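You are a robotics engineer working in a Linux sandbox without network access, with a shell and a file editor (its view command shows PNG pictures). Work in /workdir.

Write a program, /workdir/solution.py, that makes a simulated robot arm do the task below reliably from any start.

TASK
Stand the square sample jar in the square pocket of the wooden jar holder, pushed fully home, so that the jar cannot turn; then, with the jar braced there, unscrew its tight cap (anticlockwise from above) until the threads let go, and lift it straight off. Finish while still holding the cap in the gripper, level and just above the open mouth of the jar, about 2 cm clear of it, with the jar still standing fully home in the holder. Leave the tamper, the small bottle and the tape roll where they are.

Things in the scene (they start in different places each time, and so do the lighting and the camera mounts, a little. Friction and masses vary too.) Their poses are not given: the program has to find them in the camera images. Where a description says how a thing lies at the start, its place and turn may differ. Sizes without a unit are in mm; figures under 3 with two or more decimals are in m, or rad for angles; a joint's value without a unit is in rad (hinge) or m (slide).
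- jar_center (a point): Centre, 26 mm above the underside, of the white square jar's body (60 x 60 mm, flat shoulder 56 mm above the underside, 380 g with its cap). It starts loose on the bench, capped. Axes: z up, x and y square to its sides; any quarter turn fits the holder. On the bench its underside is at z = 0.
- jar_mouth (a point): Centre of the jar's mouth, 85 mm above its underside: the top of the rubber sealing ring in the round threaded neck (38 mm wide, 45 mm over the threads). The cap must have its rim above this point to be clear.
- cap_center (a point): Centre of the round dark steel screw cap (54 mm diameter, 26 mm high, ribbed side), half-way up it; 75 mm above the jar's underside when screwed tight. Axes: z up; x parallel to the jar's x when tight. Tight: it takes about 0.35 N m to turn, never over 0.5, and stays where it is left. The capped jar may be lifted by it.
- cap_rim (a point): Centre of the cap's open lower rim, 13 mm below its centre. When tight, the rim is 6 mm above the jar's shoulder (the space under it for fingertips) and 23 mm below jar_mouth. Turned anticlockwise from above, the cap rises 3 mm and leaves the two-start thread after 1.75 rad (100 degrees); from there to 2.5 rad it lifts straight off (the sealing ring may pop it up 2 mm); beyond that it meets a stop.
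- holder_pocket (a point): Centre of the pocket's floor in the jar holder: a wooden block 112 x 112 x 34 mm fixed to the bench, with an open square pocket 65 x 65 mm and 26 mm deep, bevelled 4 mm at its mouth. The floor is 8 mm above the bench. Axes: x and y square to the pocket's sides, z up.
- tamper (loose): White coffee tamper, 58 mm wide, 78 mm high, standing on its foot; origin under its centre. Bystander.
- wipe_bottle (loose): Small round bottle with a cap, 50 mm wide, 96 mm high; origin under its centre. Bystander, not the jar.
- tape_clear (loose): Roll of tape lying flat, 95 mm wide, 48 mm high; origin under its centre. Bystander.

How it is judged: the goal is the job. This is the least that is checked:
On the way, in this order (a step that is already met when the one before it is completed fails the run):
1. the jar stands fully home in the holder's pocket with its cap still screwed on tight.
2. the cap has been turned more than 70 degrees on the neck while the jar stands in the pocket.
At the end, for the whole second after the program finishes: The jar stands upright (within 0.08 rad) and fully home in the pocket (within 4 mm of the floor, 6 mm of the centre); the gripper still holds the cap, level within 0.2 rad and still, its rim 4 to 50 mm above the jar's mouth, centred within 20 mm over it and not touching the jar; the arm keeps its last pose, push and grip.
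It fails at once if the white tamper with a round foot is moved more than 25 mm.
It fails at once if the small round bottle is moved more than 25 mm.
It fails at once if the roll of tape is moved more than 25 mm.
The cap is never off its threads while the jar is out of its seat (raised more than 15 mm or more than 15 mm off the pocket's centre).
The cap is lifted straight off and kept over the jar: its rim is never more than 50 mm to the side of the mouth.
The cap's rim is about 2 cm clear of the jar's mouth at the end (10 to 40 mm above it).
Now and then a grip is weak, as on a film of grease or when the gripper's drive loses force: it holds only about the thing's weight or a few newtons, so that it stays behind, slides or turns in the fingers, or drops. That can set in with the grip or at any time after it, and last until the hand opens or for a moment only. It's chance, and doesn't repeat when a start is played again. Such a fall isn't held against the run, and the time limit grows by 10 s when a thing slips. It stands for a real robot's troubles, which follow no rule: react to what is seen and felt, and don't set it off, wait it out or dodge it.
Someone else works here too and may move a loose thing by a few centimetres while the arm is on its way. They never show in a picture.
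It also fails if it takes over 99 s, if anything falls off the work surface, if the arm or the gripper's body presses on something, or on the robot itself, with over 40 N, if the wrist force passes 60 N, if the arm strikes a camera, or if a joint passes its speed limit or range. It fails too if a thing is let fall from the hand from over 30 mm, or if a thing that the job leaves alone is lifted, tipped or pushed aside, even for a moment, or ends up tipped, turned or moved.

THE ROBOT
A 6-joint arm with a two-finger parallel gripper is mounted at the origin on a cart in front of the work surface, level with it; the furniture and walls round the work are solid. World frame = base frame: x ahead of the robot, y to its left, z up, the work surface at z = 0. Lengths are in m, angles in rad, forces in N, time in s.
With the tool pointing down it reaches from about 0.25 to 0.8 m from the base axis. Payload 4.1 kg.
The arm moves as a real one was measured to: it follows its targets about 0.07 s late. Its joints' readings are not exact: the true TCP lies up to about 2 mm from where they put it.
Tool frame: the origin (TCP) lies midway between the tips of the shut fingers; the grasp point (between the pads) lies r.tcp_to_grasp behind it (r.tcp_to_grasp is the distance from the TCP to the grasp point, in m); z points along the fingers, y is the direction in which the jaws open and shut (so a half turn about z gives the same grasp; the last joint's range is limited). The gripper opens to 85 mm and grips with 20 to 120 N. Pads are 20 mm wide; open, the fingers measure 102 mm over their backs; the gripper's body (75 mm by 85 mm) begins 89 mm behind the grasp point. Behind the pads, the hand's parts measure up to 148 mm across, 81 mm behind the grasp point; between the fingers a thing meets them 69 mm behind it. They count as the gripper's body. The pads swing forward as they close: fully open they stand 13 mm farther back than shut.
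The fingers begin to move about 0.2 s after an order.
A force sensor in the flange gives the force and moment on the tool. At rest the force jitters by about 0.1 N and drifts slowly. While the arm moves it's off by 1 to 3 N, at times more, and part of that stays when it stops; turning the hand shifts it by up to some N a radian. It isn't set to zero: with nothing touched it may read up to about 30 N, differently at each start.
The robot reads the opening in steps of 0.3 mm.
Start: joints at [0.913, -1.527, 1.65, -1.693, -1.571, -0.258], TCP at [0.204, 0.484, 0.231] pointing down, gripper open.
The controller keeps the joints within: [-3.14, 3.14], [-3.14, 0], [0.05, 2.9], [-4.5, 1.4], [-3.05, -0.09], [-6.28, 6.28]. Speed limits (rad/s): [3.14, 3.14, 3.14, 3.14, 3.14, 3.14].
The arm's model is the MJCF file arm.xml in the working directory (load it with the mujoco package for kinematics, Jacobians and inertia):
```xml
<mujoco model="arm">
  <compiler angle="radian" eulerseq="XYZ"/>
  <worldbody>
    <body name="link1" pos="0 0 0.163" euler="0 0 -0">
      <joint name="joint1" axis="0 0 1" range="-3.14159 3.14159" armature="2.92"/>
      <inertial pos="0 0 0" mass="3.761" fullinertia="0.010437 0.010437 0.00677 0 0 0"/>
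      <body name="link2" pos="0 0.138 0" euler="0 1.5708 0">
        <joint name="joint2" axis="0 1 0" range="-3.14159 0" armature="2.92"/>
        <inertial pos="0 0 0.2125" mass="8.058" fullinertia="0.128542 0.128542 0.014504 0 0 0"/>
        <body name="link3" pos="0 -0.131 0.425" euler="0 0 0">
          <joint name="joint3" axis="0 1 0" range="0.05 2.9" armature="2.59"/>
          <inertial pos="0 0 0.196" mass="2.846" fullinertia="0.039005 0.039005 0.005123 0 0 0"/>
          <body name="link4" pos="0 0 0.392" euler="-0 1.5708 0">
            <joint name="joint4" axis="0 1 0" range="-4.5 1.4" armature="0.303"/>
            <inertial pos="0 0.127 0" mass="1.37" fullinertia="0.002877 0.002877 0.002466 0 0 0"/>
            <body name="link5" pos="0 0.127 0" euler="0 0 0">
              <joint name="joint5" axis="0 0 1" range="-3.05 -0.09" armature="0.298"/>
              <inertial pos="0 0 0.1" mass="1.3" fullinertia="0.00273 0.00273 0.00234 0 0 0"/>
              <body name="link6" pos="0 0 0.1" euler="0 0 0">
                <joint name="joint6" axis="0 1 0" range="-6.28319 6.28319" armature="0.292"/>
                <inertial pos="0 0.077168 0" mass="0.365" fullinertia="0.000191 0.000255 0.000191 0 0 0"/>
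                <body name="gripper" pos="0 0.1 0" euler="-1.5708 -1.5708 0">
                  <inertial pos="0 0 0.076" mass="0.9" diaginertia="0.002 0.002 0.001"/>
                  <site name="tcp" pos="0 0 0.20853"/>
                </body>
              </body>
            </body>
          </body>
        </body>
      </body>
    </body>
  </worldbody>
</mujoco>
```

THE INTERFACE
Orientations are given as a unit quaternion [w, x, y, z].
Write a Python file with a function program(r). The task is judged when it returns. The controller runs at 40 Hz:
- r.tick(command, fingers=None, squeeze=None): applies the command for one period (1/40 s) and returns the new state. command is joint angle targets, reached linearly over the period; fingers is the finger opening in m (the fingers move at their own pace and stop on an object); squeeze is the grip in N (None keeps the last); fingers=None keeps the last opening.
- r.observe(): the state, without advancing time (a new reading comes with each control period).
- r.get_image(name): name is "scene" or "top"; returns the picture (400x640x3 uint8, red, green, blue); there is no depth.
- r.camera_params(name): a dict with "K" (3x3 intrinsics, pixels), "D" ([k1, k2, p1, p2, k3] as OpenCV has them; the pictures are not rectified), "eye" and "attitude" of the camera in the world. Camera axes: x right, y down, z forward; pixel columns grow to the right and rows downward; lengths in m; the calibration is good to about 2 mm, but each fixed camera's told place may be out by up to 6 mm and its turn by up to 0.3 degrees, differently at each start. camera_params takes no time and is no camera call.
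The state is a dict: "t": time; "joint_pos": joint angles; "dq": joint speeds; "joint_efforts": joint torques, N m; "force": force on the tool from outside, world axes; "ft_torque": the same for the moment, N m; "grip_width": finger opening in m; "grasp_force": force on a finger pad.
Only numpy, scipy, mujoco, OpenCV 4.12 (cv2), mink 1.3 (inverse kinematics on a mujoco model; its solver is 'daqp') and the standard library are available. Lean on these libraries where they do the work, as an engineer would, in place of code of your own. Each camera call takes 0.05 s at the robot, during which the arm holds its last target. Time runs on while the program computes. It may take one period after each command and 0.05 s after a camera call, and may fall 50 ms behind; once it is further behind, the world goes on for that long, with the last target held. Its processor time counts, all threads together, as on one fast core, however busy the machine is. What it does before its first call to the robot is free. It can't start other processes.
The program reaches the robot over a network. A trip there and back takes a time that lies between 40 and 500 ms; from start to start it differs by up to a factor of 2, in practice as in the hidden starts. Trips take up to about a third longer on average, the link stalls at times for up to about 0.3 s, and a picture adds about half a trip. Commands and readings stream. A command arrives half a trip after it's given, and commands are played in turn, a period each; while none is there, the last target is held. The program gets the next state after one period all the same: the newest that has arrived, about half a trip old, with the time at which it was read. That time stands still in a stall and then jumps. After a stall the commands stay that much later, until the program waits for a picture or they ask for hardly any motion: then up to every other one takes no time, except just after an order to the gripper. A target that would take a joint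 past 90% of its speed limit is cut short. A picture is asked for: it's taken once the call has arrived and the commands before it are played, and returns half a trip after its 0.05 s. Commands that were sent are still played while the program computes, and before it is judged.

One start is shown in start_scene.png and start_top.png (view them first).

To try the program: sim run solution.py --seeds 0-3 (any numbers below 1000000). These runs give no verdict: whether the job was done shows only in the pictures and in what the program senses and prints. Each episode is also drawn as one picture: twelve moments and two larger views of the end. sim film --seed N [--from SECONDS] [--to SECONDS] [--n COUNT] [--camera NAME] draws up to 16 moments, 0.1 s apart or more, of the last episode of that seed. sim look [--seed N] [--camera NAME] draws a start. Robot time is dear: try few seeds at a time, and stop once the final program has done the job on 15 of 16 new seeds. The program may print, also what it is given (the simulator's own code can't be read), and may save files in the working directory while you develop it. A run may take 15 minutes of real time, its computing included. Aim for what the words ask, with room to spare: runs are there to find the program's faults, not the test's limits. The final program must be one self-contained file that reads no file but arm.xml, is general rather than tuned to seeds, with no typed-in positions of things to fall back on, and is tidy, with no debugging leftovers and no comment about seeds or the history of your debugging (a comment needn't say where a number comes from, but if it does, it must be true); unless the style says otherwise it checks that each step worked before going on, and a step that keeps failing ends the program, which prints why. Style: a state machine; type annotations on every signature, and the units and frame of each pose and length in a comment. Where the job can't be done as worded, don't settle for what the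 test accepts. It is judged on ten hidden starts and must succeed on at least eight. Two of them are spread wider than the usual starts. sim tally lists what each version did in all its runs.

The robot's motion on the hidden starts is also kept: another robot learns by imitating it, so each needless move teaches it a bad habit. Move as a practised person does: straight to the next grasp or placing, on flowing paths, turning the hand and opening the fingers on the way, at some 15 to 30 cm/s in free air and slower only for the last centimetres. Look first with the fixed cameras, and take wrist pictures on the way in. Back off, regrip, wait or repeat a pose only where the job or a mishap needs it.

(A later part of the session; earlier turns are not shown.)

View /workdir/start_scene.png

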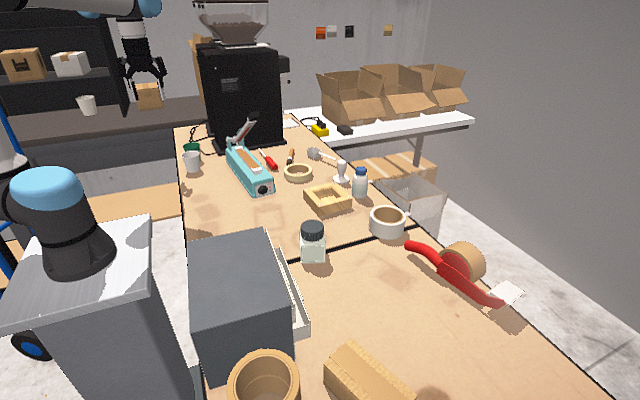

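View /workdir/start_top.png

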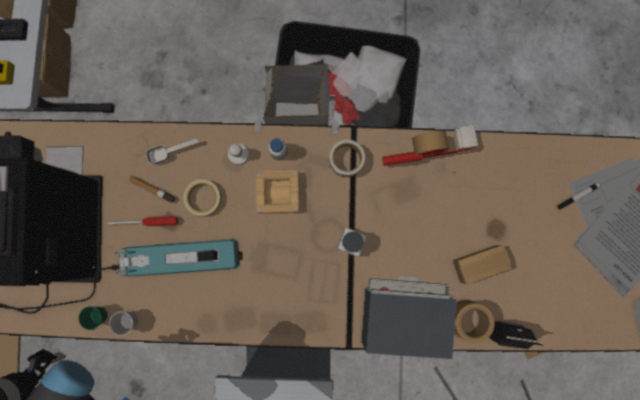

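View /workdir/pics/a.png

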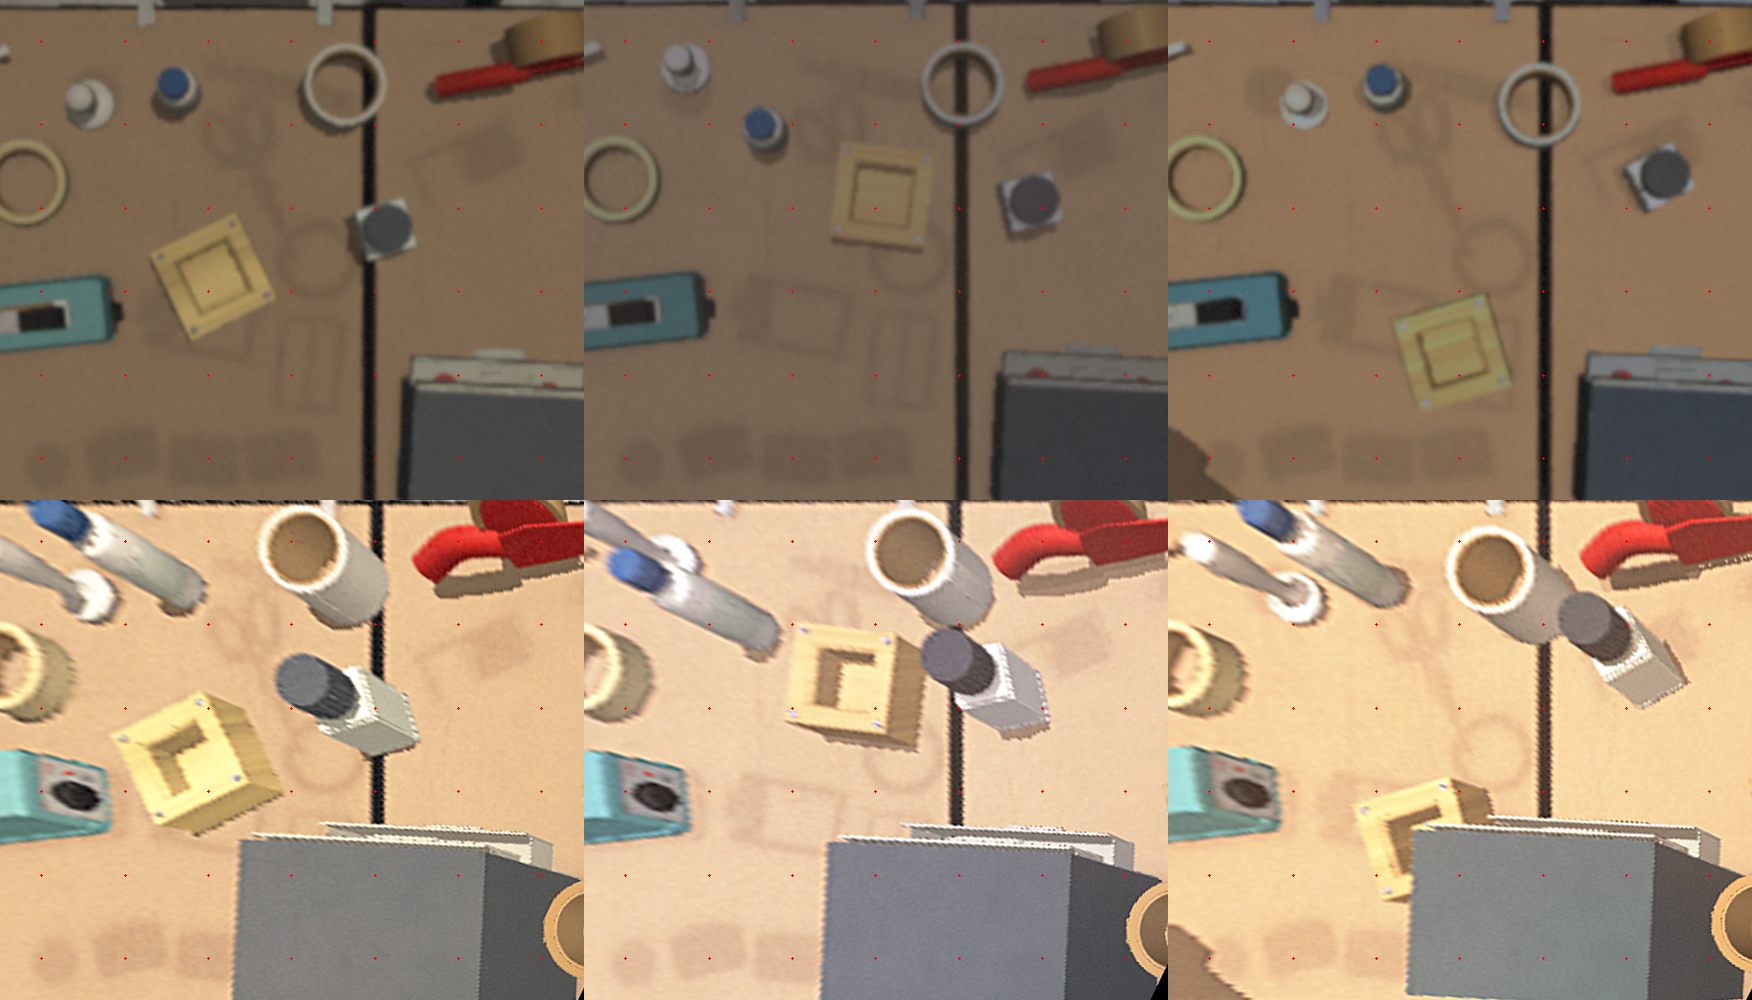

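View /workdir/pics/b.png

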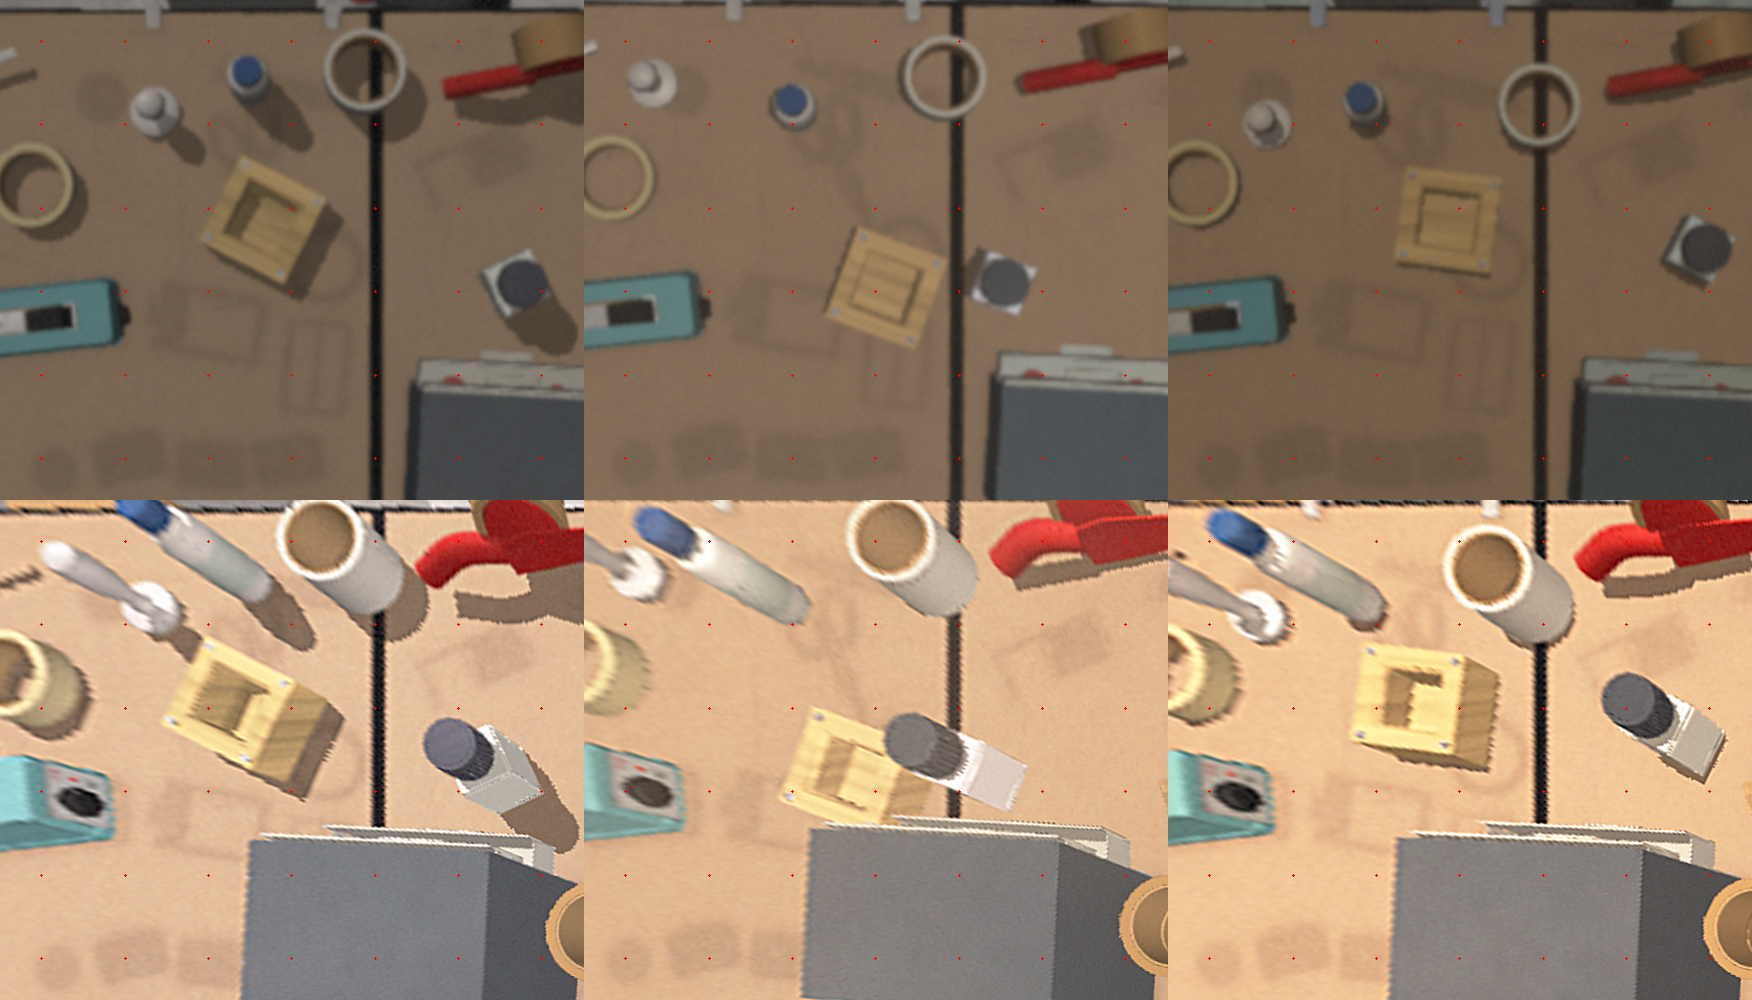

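```bash
cd /workdir; cat > z.py <<'E'
import pickle,glob,cv2,numpy as np
fs=sorted(glob.glob('data/p_*.pkl'))
J={0:((184,126),(157,138)),2:((254,161),(157,190)),6:((209,121),(183,153)),10:((194,153),(138,148)),11:((247,166),(171,188)),16:((203,96),(204,133))}
H={0:(109,149),2:(121,130),6:(143,117),10:(143,157),11:(134,137),16:(144,141)}
cols=[]
for i,(a,b) in J.items():
    d=pickle.load(open(fs[i],'rb'))
    def c(im,u,v,h=32,g=1): return cv2.resize(cv2.convertScaleAbs(im[v-h:v+h,u-h:u+h,::-1],alpha=g),(300,300),interpolation=cv2.INTER_NEAREST)
    cols.append(np.vstack([c(d['top'],a[0]+170,a[1]+80,20,1.5),c(d['scene'],b[0]+170,b[1]+100,37),c(d['top'],H[i][0]+170,H[i][1]+80,30,1.5)]))
cv2.imwrite('pics/a.png',np.hstack(cols))
E
python z.py
```

View /workdir/pics/a.png

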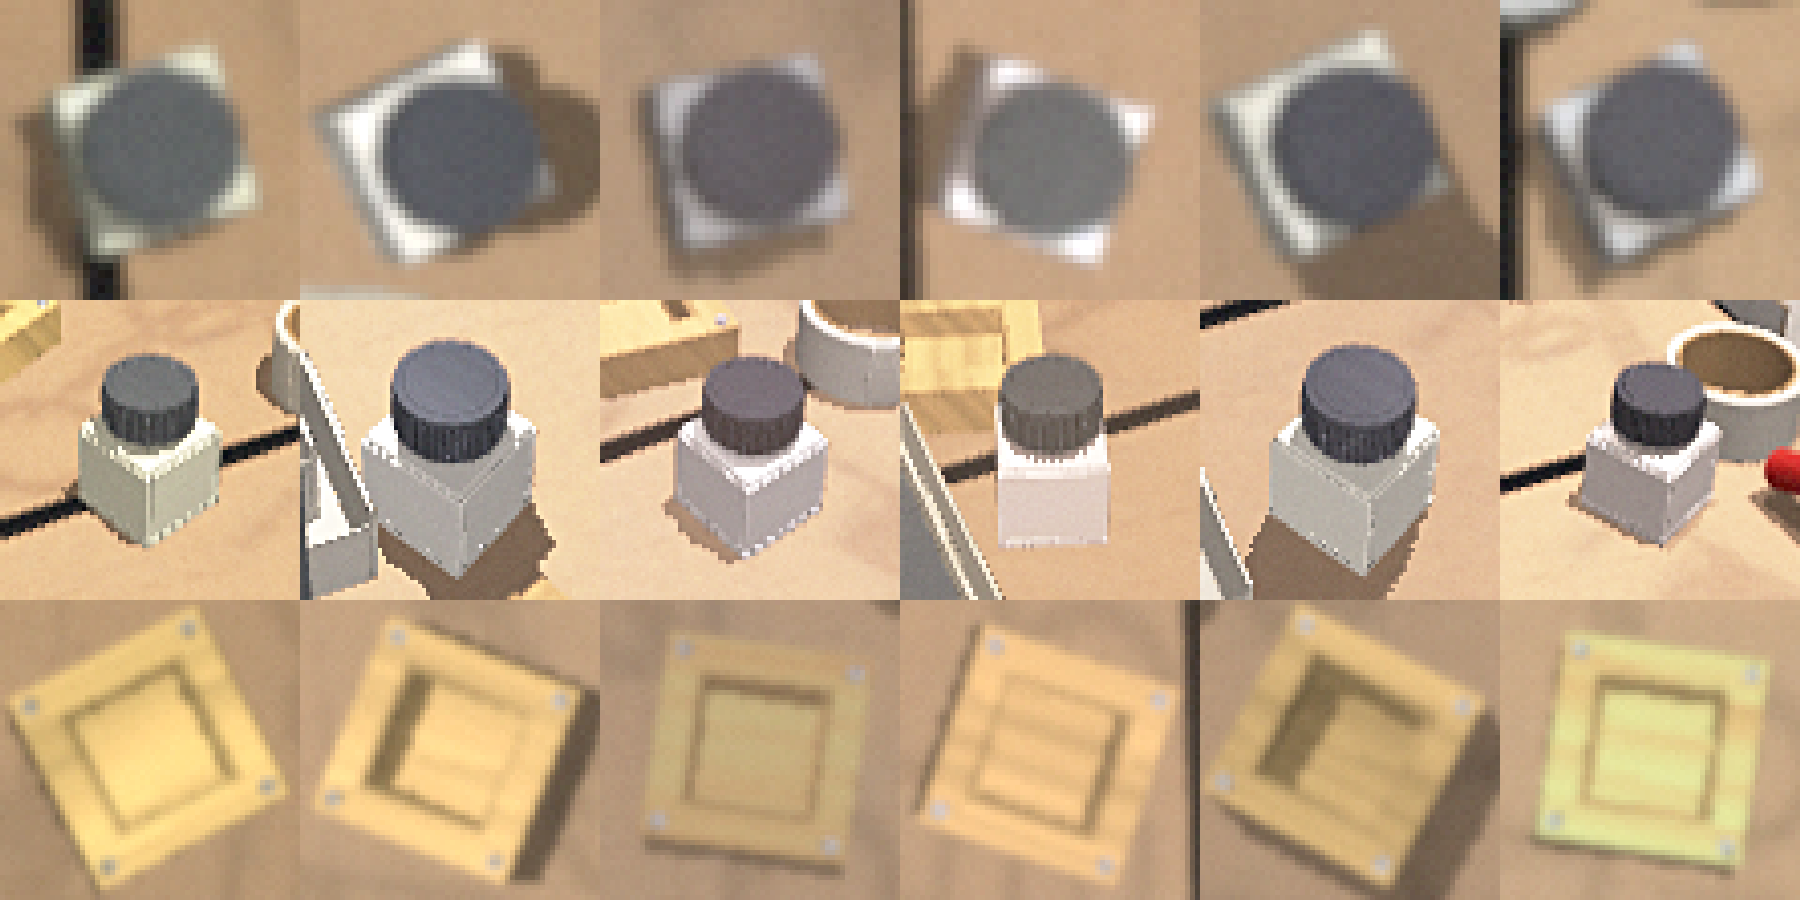

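```bash
cd /workdir; cat > vis.py <<'E'
from __future__ import annotations
from dataclasses import dataclass
import cv2, numpy as np
from scipy import ndimage
from scipy.spatial.transform import Rotation
cv2.setNumThreads(1)
Array = np.ndarray
JAR_HALF=.030; JAR_SHOULDER=.056; JAR_CHAMFER=.002
CAP_RADIUS=.027; CAP_BOTTOM=.062; CAP_TOP=.088
HOLDER_HALF=.056; HOLDER_TOP=.034; SCREW=.045
QUARTER=np.pi/2
SQUARE=np.array([[1.,1],[-1,1],[-1,-1],[1,-1]])

def turn(points, yaw):
    c,s=np.cos(yaw),np.sin(yaw)
    out=np.array(points,float)
    out[...,:2]=out[...,:2]@np.array([[c,s],[-s,c]])
    return out
def wrap(a,period): return (a+period/2)%period-period/2

class View:
    def __init__(self,image,params):
        self.rgb=image.astype(np.float32)
        self.K=np.asarray(params['K']); self.D=np.asarray(params['D']); self.eye=np.asarray(params['eye'])
        self.R=Rotation.from_quat(params['attitude'],scalar_first=True).as_matrix()
        x,y=np.mgrid[.3:.8:.02,-.4:.4:.02]
        px=self.sample(self.rgb,self.project(np.dstack([x,y,0*x]))).reshape(-1,3)
        self.bench=np.median(px[px[:,0]>1.15*px[:,2]],axis=0)
        rel=self.rgb/self.bench
        self.light=rel.mean(axis=2)
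        self.cool=(rel[...,2]-rel[...,0])/(self.bench[0]/self.bench[2]-1)
    def project(self,P):
        c=(P-self.eye)@self.R
        n=c[...,:2]/c[...,2:]
        r2=(n**2).sum(-1,keepdims=True)
        n=n*(1+r2*(self.D[0]+r2*(self.D[1]+r2*self.D[4])))
        return n*np.diag(self.K)[:2]+self.K[:2,2]
    def lift(self,uv,z):
        n=cv2.undistortPoints(np.asarray(uv,float).reshape(-1,1,2),self.K,self.D)[:,0]
        ray=np.c_[n,np.ones(len(n))]@self.R.T
        return self.eye+ray*(z-self.eye[2])/ray[:,2:]
    @staticmethod
    def sample(img,uv):
        return cv2.remap(img,uv.astype(np.float32),None,cv2.INTER_LINEAR,borderMode=cv2.BORDER_REPLICATE)

def jar_shapes():
    h,c=JAR_HALF,JAR_CHAMFER
    body=[np.c_[SQUARE*s,np.full(4,z)] for s,z in (((h,h-c),c),((h-c,h),c),((h-c,h-c),0),((h,h-c),JAR_SHOULDER-c),((h-c,h),JAR_SHOULDER-c),((h-c,h-c),JAR_SHOULDER))]
    a=np.linspace(0,2*np.pi,32,endpoint=False)
    cap=[np.c_[r*np.cos(a),r*np.sin(a),np.full(32,z)] for r,z in ((CAP_RADIUS,CAP_BOTTOM),(CAP_RADIUS,CAP_TOP-.001))]
    return np.vstack(body),np.vstack(cap)
BODY,CAP=jar_shapes()

def outline(view,pts):
    uv=view.project(pts)
    idx=cv2.convexHull(uv.astype(np.float32),returnPoints=False)[:,0]
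    idx=np.append(idx,idx[0])
    seg=np.diff(uv[idx],axis=0); L=np.linalg.norm(seg,axis=1)
    s=np.r_[0,np.cumsum(L)]
    at=np.arange(.5,s[-1],1.)
    k=np.searchsorted(s,at)-1
    w=((at-s[k])/L[k])[:,None]
    P=pts[idx[k]]*(1-w)+pts[idx[k+1]]*w
    n=seg[k][:,::-1]*[1,-1]/L[k,None]
    return P,n,uv[idx[:-1]]

def inside(hull,uv,margin):
    e=np.roll(hull,-1,0)-hull
    n=e[:,::-1]*[1,-1]/np.linalg.norm(e,axis=1,keepdims=True)
    return (((uv[:,None]-hull)*n).sum(-1)<margin).all(1)

def jar_edges(view,pose,reach):
    Pc,nc,hull=outline(view,turn(CAP,pose[3])+pose[:3])
    Pb,nb,_=outline(view,turn(BODY,pose[3])+pose[:3])
    keep=~inside(hull,view.project(Pb),2.)
    Pb,nb=Pb[keep],nb[keep]
    t=np.arange(-reach-1,reach+1.01,.25)
    prof=lambda img,P,n: view.sample(img,view.project(P)[:,None]+n[:,None]*t[:,None])
    p=np.vstack([prof(view.light,Pc,nc),-prof(view.cool,Pb,nb)])
    g=ndimage.gaussian_filter1d(p,2.,axis=1,order=1,mode='nearest')[:,4:-4]*4
    k=g.argmax(1); i=np.arange(len(k))
    peak=g[i,k]
    kk=np.clip(k,1,g.shape[1]-2)
    a,b,c=g[i,kk-1],g[i,kk],g[i,kk+1]
    off=t[4:-4][kk]+.25*np.clip((a-c)/np.minimum(2*(a-2*b+c),-1e-9),-1,1)
    w=np.clip(peak/.12,0,1)*(k==kk)
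    return np.vstack([Pc,Pb]),np.vstack([nc,nb]),off,w,np.arange(len(k))>=len(Pc)

def fit_jar(view,pose,axes,reaches=(4,3,2,2,2)):
    pose=np.array(pose,float)
    for reach in reaches:
        P,n,off,w,body=jar_edges(view,pose,reach)
        uv=view.project(P)
        spin=np.cross([0,0,1.],P-pose[:3])*body[:,None]
        J=np.stack([((view.project(P+1e-4*d)-uv)*n).sum(1)*1e4 for d in (*axes,spin)],1)
        step=np.zeros(J.shape[1])
        for sc in (reach/2,reach/3,reach/4):
            ww=w/(1+((off-J@step)/sc)**2)**2
            step=np.linalg.solve(J.T@(J*ww[:,None])+np.diag([1e3,1e3,1.]),J.T@(ww*off))
        pose[:3]+=step[:2]@axes; pose[3]+=step[2]
    good=w*np.exp(-.5*((off-J@step)/.6)**2)
    return pose,good[~body].mean(),good[body].mean() if body.any() else 0.
LEVEL=np.eye(3)[:2]

def find_jar(view,near,radius,n=4):
    capmap=(np.clip((view.cool/np.maximum(view.light,.05)-.3)/.3,0,1)*np.clip((1.-view.light)/.15,0,1)).astype(np.float32)
    mid=np.r_[near[:2],(CAP_BOTTOM+CAP_TOP)/2]
    hull=outline(view,CAP+[*near[:2],0])[2]-view.project(mid)
    h=int(np.abs(hull).max())+6
    m=np.zeros((2*h+1,)*2,np.uint8); cv2.fillConvexPoly(m,np.round((hull+h)*16).astype(np.int32),1,shift=4)
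    ring=cv2.dilate(m,np.ones((7,7)))-m
    sc=cv2.filter2D(capmap,-1,(m/m.sum()-.8*ring/ring.sum()).astype(np.float32))
    v,u=np.nonzero((sc==cv2.dilate(sc,np.ones((11,11))))&(sc>.25))
    if not len(u): return []
    P=view.lift(np.c_[u,v],mid[2])
    order=[i for i in np.argsort(-sc[v,u]) if np.linalg.norm(P[i]-mid)<radius][:n]
    out=[]
    for i in order:
        fits=[fit_jar(view,[*P[i,:2],0,y],LEVEL,(4,3)) for y in np.arange(4)*QUARTER/4]
        best=max(fits,key=lambda f:f[1]+f[2])
        out.append((*fit_jar(view,best[0],LEVEL,(2,2,2)),sc[v[i],u[i]]))
    return sorted(out,key=lambda f:-f[1]*f[2])

def find_holder(view):
    step=.002
    x,y=np.mgrid[.2:.88:step,-.55:.55:step]
    rgb=view.sample(view.rgb,view.project(np.dstack([x,y,0*x+HOLDER_TOP])))/view.bench
    rgb=rgb.astype(np.float32)
    yellow=rgb[...,1]-rgb[...,2]+.5*(rgb[...,0]-rgb[...,2])
    blob=cv2.GaussianBlur(yellow,(0,0),3.)-cv2.GaussianBlur(yellow,(0,0),1.2)
    i,j=np.nonzero((blob==cv2.dilate(blob,np.ones((7,7))))&(blob>.02)&(cv2.GaussianBlur(yellow,(0,0),4.)>0))
    pts=[]
    for a,b in zip(i,j):
        if min(a,b)<1 or a>=x.shape[0]-1 or b>=x.shape[1]-1: continue
        f=lambda l,c,r:(l-r)/(2*(l-2*c+r))
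        pts.append([x[a,b]+step*f(*blob[a-1:a+2,b]),y[a,b]+step*f(*blob[a,b-1:b+2]),blob[a,b]])
    pts=np.array(pts); z=pts[:,0]+1j*pts[:,1]
    res=[]
    d=np.abs(z[:,None]-z)
    for a,b in zip(*np.nonzero(np.triu(np.abs(d-2*np.sqrt(2)*SCREW)<.008))):
        c=(z[a]+z[b])/2; rot=1j**np.arange(4)
        e=np.abs(z[:,None]-(c+(z[a]-c)*rot)); k=e.argmin(0)
        if e.min(0).max()>.005: continue
        c=z[k].mean(); arm=((z[k]-c)/rot).mean()
        res.append((pts[k,2].min(),c.real,c.imag,wrap(np.angle(arm)-np.pi/4,QUARTER),abs(arm)/np.sqrt(2),np.abs(z[k]-c-arm*rot).max()))
    return sorted(set(res),reverse=True),len(z)
E
cat > t1.py <<'E'
import pickle,glob,time
from vis import *
np.set_printoptions(precision=4,suppress=True,linewidth=200)
for i,f in enumerate(sorted(glob.glob('data/p_*.pkl'))):
    d=pickle.load(open(f,'rb'))
    t0=time.process_time()
    T=View(d['top'],d['top_p']);S=View(d['scene'],d['scene_p'])
    t1=time.process_time()
    H,n=find_holder(T)
    t2=time.process_time()
    J=find_jar(T,np.array([.55,0]),.55)
    t3=time.process_time()
    Js=find_jar(S,J[0][0],.08)
    t4=time.process_time()
    print(i,'H',np.array(H[0]) if H else None,len(H),n,'| t',np.diff([t0,t1,t2,t3,t4]).round(3))
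    print('    J',J[0][0],np.array(J[0][1:]).round(2),[np.array(j[1:]).round(2) for j in J[1:2]],'S-T',(Js[0][0]-J[0][0])[:2]*1e3,np.degrees(wrap(Js[0][0][3]-J[0][0][3],QUARTER)).round(1),np.array(Js[0][1:]).round(2),[np.array(j[1:]).round(2) for j in Js[1:2]])
E
python t1.py
```

```text
0 H [ 0.2148  0.5194 -0.0079  0.4471  0.0467  0.0002] 8 118 | t [0.016 0.026 0.047 0.019]
    J [ 0.5739 -0.2083  0.      0.2876] [0.63 0.8  0.83] [array([0.38, 0.09, 0.56])] S-T [  5.6681 -10.2499] 0.4 [0.75 0.9  0.86] []
1 H [ 0.2397  0.4463 -0.0259 -0.4884  0.0471  0.0001] 2 108 | t [0.015 0.019 0.045 0.029]
    J [ 0.6406 -0.2322  0.     -0.2792] [0.74 0.75 0.84] [array([0.36, 0.12, 0.53])] S-T [-2.2458  1.6404] -0.4 [0.56 0.92 0.7 ] [array([0.2 , 0.18, 0.47])]
2 H [ 0.2079  0.5861 -0.0321 -0.4097  0.0469  0.0002] 3 109 | t [0.012 0.019 0.045 0.043]
    J [ 0.4895 -0.3865  0.      0.4555] [0.58 0.67 0.88] [array([0.39, 0.11, 0.69])] S-T [-7.1849  2.0783] -1.3 [0.83 0.84 0.72] [array([0.22, 0.16, 0.47])]
3 H [ 0.2291  0.5006 -0.1376  0.0835  0.0468  0.0001] 3 90 | t [0.015 0.019 0.047 0.031]
    J [ 0.5797 -0.3511  0.      0.099 ] [0.87 0.74 0.82] [array([0.49, 0.15, 0.73])] S-T [-2.3598  4.4266] -0.3 [0.72 0.95 0.89] [array([0.24, 0.1 , 0.39])]
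4 H [ 0.2442  0.5929  0.0532 -0.4254  0.0466  0.0002] 3 103 | t [0.013 0.019 0.046 0.041]
    J [ 0.5387 -0.3827  0.      1.1675] [0.87 0.61 0.8 ] [array([0.48, 0.06, 0.76])] S-T [ 3.6031 -2.068 ] -2.9 [0.85 0.72 0.61] [array([0.91, 0.61, 0.57])]
5 H [ 0.2599  0.6213 -0.0652 -0.2183  0.0467  0.0003] 5 91 | t [0.013 0.022 0.045 0.046]
    J [ 0.5093 -0.3886  0.      1.2987] [0.9  0.76 0.82] [array([0.68, 0.04, 0.55])] S-T [ 2.4934 -1.8111] -0.4 [0.88 0.85 0.89] [array([0.31, 0.13, 0.25])]
6 H [ 0.1827  0.6147 -0.1079 -0.1231  0.0469  0.0002] 2 89 | t [0.012 0.02  0.046 0.03 ]
    J [ 0.6053 -0.2812  0.      0.2131] [0.86 0.64 0.82] [array([0.51, 0.07, 0.77])] S-T [2.1961 6.8349] 0.5 [0.63 0.87 0.67] [array([0.33, 0.09, 0.43])]
7 H [ 0.1983  0.4705 -0.1287 -0.2733  0.0468  0.0001] 2 103 | t [0.012 0.02  0.047 0.04 ]
    J [ 0.5834 -0.2763  0.      0.4573] [0.83 0.63 0.84] [array([0.42, 0.05, 0.74])] S-T [-5.5622 -1.7698] -0.1 [0.68 0.95 0.59] [array([0.21, 0.48, 0.52])]
8 H [ 0.0278  0.4292 -0.0927 -0.5607  0.0431  0.0024] 2 82 | t [0.012 0.018 0.046 0.03 ]
    J [ 0.634  -0.3323  0.      0.4859] [0.84 0.59 0.83] [array([0.5 , 0.07, 0.77])] S-T [5.0673 1.742 ] 1.5 [0.65 0.88 0.39] [array([0.25, 0.19, 0.4 ])]
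9 H [ 0.2067  0.4896 -0.1807  0.2758  0.0469  0.0001] 3 109 | t [0.014 0.021 0.047 0.038]
    J [ 0.6233 -0.2797  0.      0.8704] [0.77 0.68 0.81] [array([0.49, 0.07, 0.78])] S-T [-8.6334  1.8963] 0.4 [0.51 0.94 0.65] [array([0.31, 0.23, 0.47])]
10 H [ 0.2332  0.5052 -0.1125 -0.3521  0.0467  0.0003] 4 100 | t [0.012 0.02  0.044 0.021]
    J [ 0.5117 -0.2469  0.      1.1861] [0.78 0.76 0.84] [array([0.37, 0.13, 0.56])] S-T [2.2953 1.8467] -0.1 [0.66 0.95 0.7 ] []
11 H [ 0.2419  0.5854 -0.0657 -0.4696  0.0467  0.0003] 3 112 | t [0.012 0.021 0.045 0.022]
    J [ 0.51   -0.3617  0.      0.4284] [0.74 0.78 0.86] [array([0.51, 0.08, 0.77])] S-T [ 2.3287 -1.3304] 0.8 [0.77 0.88 0.83] []
12 H [ 0.217   0.5978 -0.0242 -0.2377  0.0469  0.0002] 4 111 | t [0.012 0.021 0.046 0.022]
    J [ 0.5437 -0.2185  0.      1.3053] [0.73 0.82 0.82] [array([0.34, 0.12, 0.54])] S-T [-6.2294 -1.746 ] -0.8 [0.66 0.97 0.91] []
13 H [ 0.2622  0.5855 -0.0536 -0.3234  0.0467  0.0002] 4 103 | t [0.012 0.021 0.047 0.035]
    J [ 0.5122 -0.4053  0.      1.0887] [0.91 0.72 0.77] [array([0.44, 0.1 , 0.75])] S-T [-0.4706 -7.4962] 0.3 [0.87 0.91 0.91] [array([0.29, 0.12, 0.46])]
14 H [ 0.2328  0.6271 -0.0083  0.3635  0.0469  0.0002] 6 106 | t [0.013 0.021 0.047 0.021]
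    J [ 0.5459 -0.2391  0.      1.388 ] [0.76 0.85 0.85] [array([0.22, 0.14, 0.53])] S-T [-0.8799 -1.7153] 0.7 [0.71 0.91 0.69] []
15 H [ 0.2111  0.5769 -0.1189 -0.4548  0.0469  0.0002] 6 92 | t [0.012 0.02  0.047 0.021]
    J [ 0.5163 -0.2629  0.     -0.1053] [0.79 0.64 0.87] [array([0.52, 0.06, 0.53])] S-T [-0.1192 -6.7644] -1.0 [0.57 0.89 0.89] []
16 H [ 0.1949  0.5482 -0.0982 -0.1524  0.0468  0.0002] 2 103 | t [0.012 0.021 0.049 0.033]
    J [ 0.6674 -0.256   0.      0.4452] [0.91 0.73 0.79] [array([0.5 , 0.06, 0.77])] S-T [3.5845 4.0941] -0.7 [0.7  0.9  0.81] [array([0.16, 0.17, 0.32])]
17 H [ 0.2239  0.586  -0.0856 -0.1327  0.0468  0.0006] 1 112 | t [0.015 0.023 0.048 0.022]
    J [ 0.5511 -0.3787  0.      1.103 ] [0.84 0.4  0.8 ] [array([0.48, 0.09, 0.79])] S-T [8.564 0.434] -1.9 [0.85 0.66 0.86] []
18 H [ 0.2396  0.5972 -0.0506 -0.4153  0.0465  0.0003] 2 107 | t [0.012 0.02  0.045 0.02 ]
    J [ 0.6447 -0.2869  0.      1.0018] [0.8  0.58 0.85] [array([0.23, 0.34, 0.68])] S-T [8.8443 1.1895] -3.6 [0.26 0.49 0.56] []
19 H [ 0.2315  0.5526 -0.0124 -0.4372  0.0467  0.0003] 1 112 | t [0.012 0.02  0.044 0.029]
    J [ 0.5901 -0.2741  0.      0.7934] [0.78 0.59 0.84] [array([0.32, 0.1 , 0.55])] S-T [-10.393   -8.8267] 1.2 [0.7  0.92 0.87] [array([0.19, 0.17, 0.32])]
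```

```bash
cd /workdir; sed -i 's/SCREW=.045/SCREW=.047/' vis.py; cat > exp_body.py <<'E'
import mujoco, mink, pickle, time
M=mujoco.MjModel.from_xml_path('arm.xml'); Dt=mujoco.MjData(M)
def fk(q):
    Dt.qpos[:]=q; mujoco.mj_kinematics(M,Dt); R=Dt.site_xmat[0].reshape(3,3)
    return np.r_[Dt.site_xpos[0],np.arctan2(R[1,1],R[0,1])]
cfg=mink.Configuration(M); task=mink.FrameTask('tcp','site',1.,1.)
def ik(p):
    c,s=np.cos(p[3]),np.sin(p[3])
    R=np.array([[-s,c,0],[c,s,0],[0,0,-1.]])
    task.set_target(mink.SE3.from_rotation_and_translation(mink.SO3.from_matrix(R),p[:3]))
    for i in range(2): cfg.integrate_inplace(mink.solve_ik(cfg,[task],1.,'daqp',1e-9),1.)
    return cfg.q.copy()
def program(r):
    log=[];pics={}
    s=r.observe(); cfg.update(s['joint_pos']); cur=fk(s['joint_pos']); print(cur)
    tag=['']
    def tick(p,**k):
        nonlocal cur,s
        cur=np.array(p); s=r.tick(ik(cur),**k); log.append((tag[0],cur.copy(),fk(s['joint_pos']),s))
    def move(p,T):
        a=cur.copy();n=int(T*40)
        for i in range(1,n+1):
            u=i/n; tick(a+(np.array(p)-a)*u**3*(10-15*u+6*u*u))
    def hold(T,**k):
        for i in range(int(T*40)): tick(cur,**k)
    def pic(name,cams=('scene',)):
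        for c in cams: pics[name+c]=(r.get_image(c),r.camera_params(c),fk(r.observe()['joint_pos']))
    pic('start',('top','scene'))
    T=View(*pics['starttop'][:2]);S=View(*pics['startscene'][:2])
    H=find_holder(T)[0][0]; Jt=find_jar(T,np.array([.55,0]),.55)[0][0]; Js=find_jar(S,Jt,.05)[0][0]
    J=(Jt+Js)/2; H=np.array(H[1:4]); H[:2]+=(J-Jt)[:2]
    az=np.arctan2(*(J[:2]-S.eye[:2])[::-1]); az=cur[3]+wrap(az-cur[3],np.pi)
    print(H,Jt,Js,az)
    tag[0]='go';move([*J[:2],.23,az],3); pic('high');move([*J[:2],.135,az],1);pic('hover',('scene','top'))
    J2=find_jar(View(*pics['hoverscene'][:2]),Js,.08)[0][0]; print(J2-Js)
    if np.linalg.norm((J2-Js)[:2])>.008: J=J+J2-Js; Jt=Jt+J2-Js
    tag[0]='down';move([*J[:2],.058,az],1.2);hold(.4);pic('open')
    tag[0]='close';hold(1.5,fingers=.0,squeeze=60);pic('grasp')
    tag[0]='lift';move([*J[:2],.058+.06,az],1.);hold(.6)
    yaw=az+wrap(H[2]-Jt[3],QUARTER)
    tag[0]='carry';move([*H[:2],.058+.05,yaw],2);hold(.4);pic('over')
    f0=s['force']
    tag[0]='insert'
    while cur[2]>.058+.004 and np.linalg.norm(s['force']-f0)<10:
        tick(cur+[0,0,-(.008 if cur[2]>.085 else .015 if cur[2]>.07 else .002)/40,0])
    hold(.8);pic('in')
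    if cur[2]<.072:
        tag[0]='back';move(cur+[0,0,.0008,0],.3);hold(.5)
        tag[0]='turn'
        for i in range(int(2.2/.3*40)):
            f=s['force']-f0
            tick(cur+[*(np.clip(f*.0002,-.003,.003)/40),.3/40])
        hold(.5);pic('turned')
        tag[0]='off';move(cur+[0,0,.04,0],2);hold(.5);pic('end')
    pickle.dump((log,pics),open(f'data/e_{time.time():.0f}.pkl','wb'))
E
cat vis.py exp_body.py > exp.py; sim run exp.py --seeds 0
```

```text
seed 0: stopped at 3.21 s: the force at the wrist passed 60 N (3.21 s, 0.11 s of it while the program computed)
  peaks (forces smoothed over 0.04 s; joint_speed as a share of its limit): {'wrist_N': 71.68, 'joint_speed': 0.64}
  printed:
    [ 0.20434128  0.48358428  0.23114848 -0.39978465]
    [ 0.4451382  -0.02503835 -0.48837707] [ 0.64057253 -0.23215609  0.         -0.27916187] [ 0.63832674 -0.23051568  0.         -0.28686453] 0.9957090417154286
seed 0 drawn, picture: /workdir/pics/film_21_0.png
1 run
```

```bash
cd /workdir; sim film --seed 0 --from 1.5 --to 3.2 --n 12
```

View /workdir/pics/film_21_0.png

```text
picture: /workdir/pics/part_0_0.png
```

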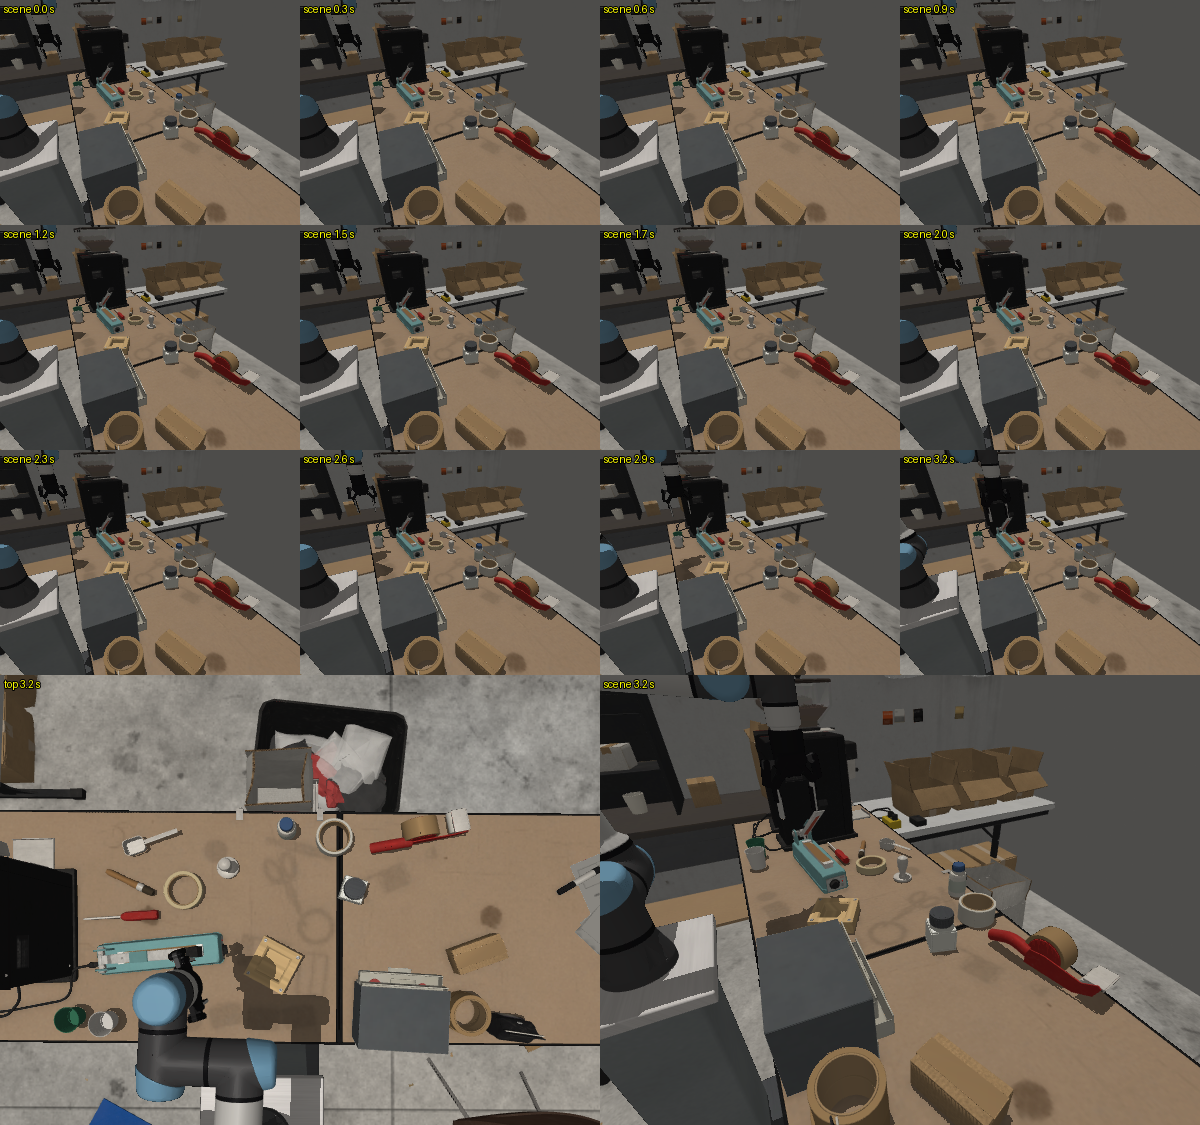

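View /workdir/pics/part_0_0.png

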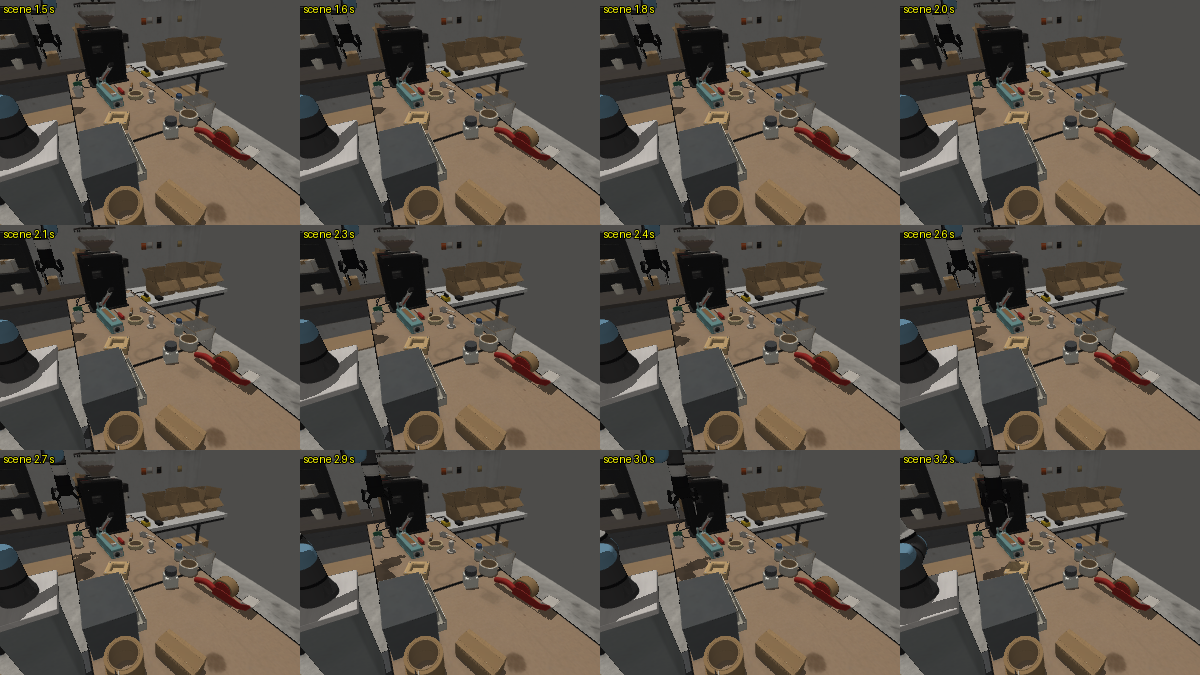

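```bash
cd /workdir; python - <<'E'
s=open('exp_body.py').read()
s=s.replace("def program(r):\n    log=[];pics={}\n","log=[];pics={}\ndef program(r):\n    try: run(r)\n    finally: pickle.dump((log,pics),open(f'data/e_{time.time():.0f}.pkl','wb'))\ndef run(r):\n")
s=s.replace("    pickle.dump((log,pics),open(f'data/e_{time.time():.0f}.pkl','wb'))\n","",1) if False else s
s=s.replace("az],3); pic","az],6); pic")
s=s.replace("log.append((tag[0],cur.copy(),fk(s['joint_pos']),s))","log.append((tag[0],cur.copy(),fk(s['joint_pos']),s))\n        if tag[0]=='go' and len(log)%8==0 and len(log)<160: print(round(s['t'],2),log[-1][2].round(3),s['force'].round(1))")
open('exp_body.py','w').write(s)
E
cat vis.py exp_body.py > exp.py; sim run exp.py --seeds 0; ls data | grep e_
```

```text
seed 0: stopped at 4.72 s: the force at the wrist passed 60 N (4.72 s, 0.11 s of it while the program computed)
  peaks (forces smoothed over 0.04 s; joint_speed as a share of its limit): {'wrist_N': 62.25, 'joint_speed': 0.33}
  printed:
    [ 0.20434128  0.48358428  0.23114848 -0.39978465]
    [ 0.4451382  -0.02503835 -0.48837707] [ 0.64057253 -0.23215609  0.         -0.27916187] [ 0.63832674 -0.23051568  0.         -0.28686453] 0.9957090417154286
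    1.38 [ 0.204  0.484  0.231 -0.4  ] [  3.9   6.7 -11.3]
    1.6 [ 0.204  0.484  0.231 -0.4  ] [  3.7   7.  -11.6]
    1.79 [ 0.204  0.483  0.231 -0.4  ] [  3.8   7.1 -11.5]
    2.0 [ 0.205  0.482  0.231 -0.397] [  3.8   7.3 -11.7]
    2.19 [ 0.207  0.48   0.231 -0.392] [  3.1   7.4 -11.9]
    2.4 [ 0.21   0.474  0.231 -0.38 ] [  3.1   7.6 -12.2]
    2.56 [ 0.215  0.466  0.231 -0.366] [  3.3   7.5 -11.2]
    2.77 [ 0.224  0.452  0.231 -0.338] [  3.2   7.9 -12.4]
    2.99 [ 0.236  0.432  0.231 -0.299] [  2.5   6.8 -11.7]
    3.19 [ 0.249  0.41   0.231 -0.256] [  2.4   7.1 -11.3]
    3.39 [ 0.266  0.383  0.231 -0.203] [  1.5   7.2 -11.3]
    3.59 [ 0.285  0.352  0.231 -0.142] [  1.9   8.  -11.8]
    3.8 [ 0.307  0.315  0.231 -0.07 ] [  2.    6.9 -11. ]
    3.98 [ 0.328  0.281  0.231 -0.005] [  1.3   7.1 -11.7]
    4.2 [0.356 0.235 0.231 0.085] [  1.7   6.5 -10.6]
    4.38 [0.38  0.196 0.231 0.162] [ -0.9   7.6 -12. ]
seed 0 drawn, picture: /workdir/pics/film_22_0.png
1 run
e_1799221894.pkl
```

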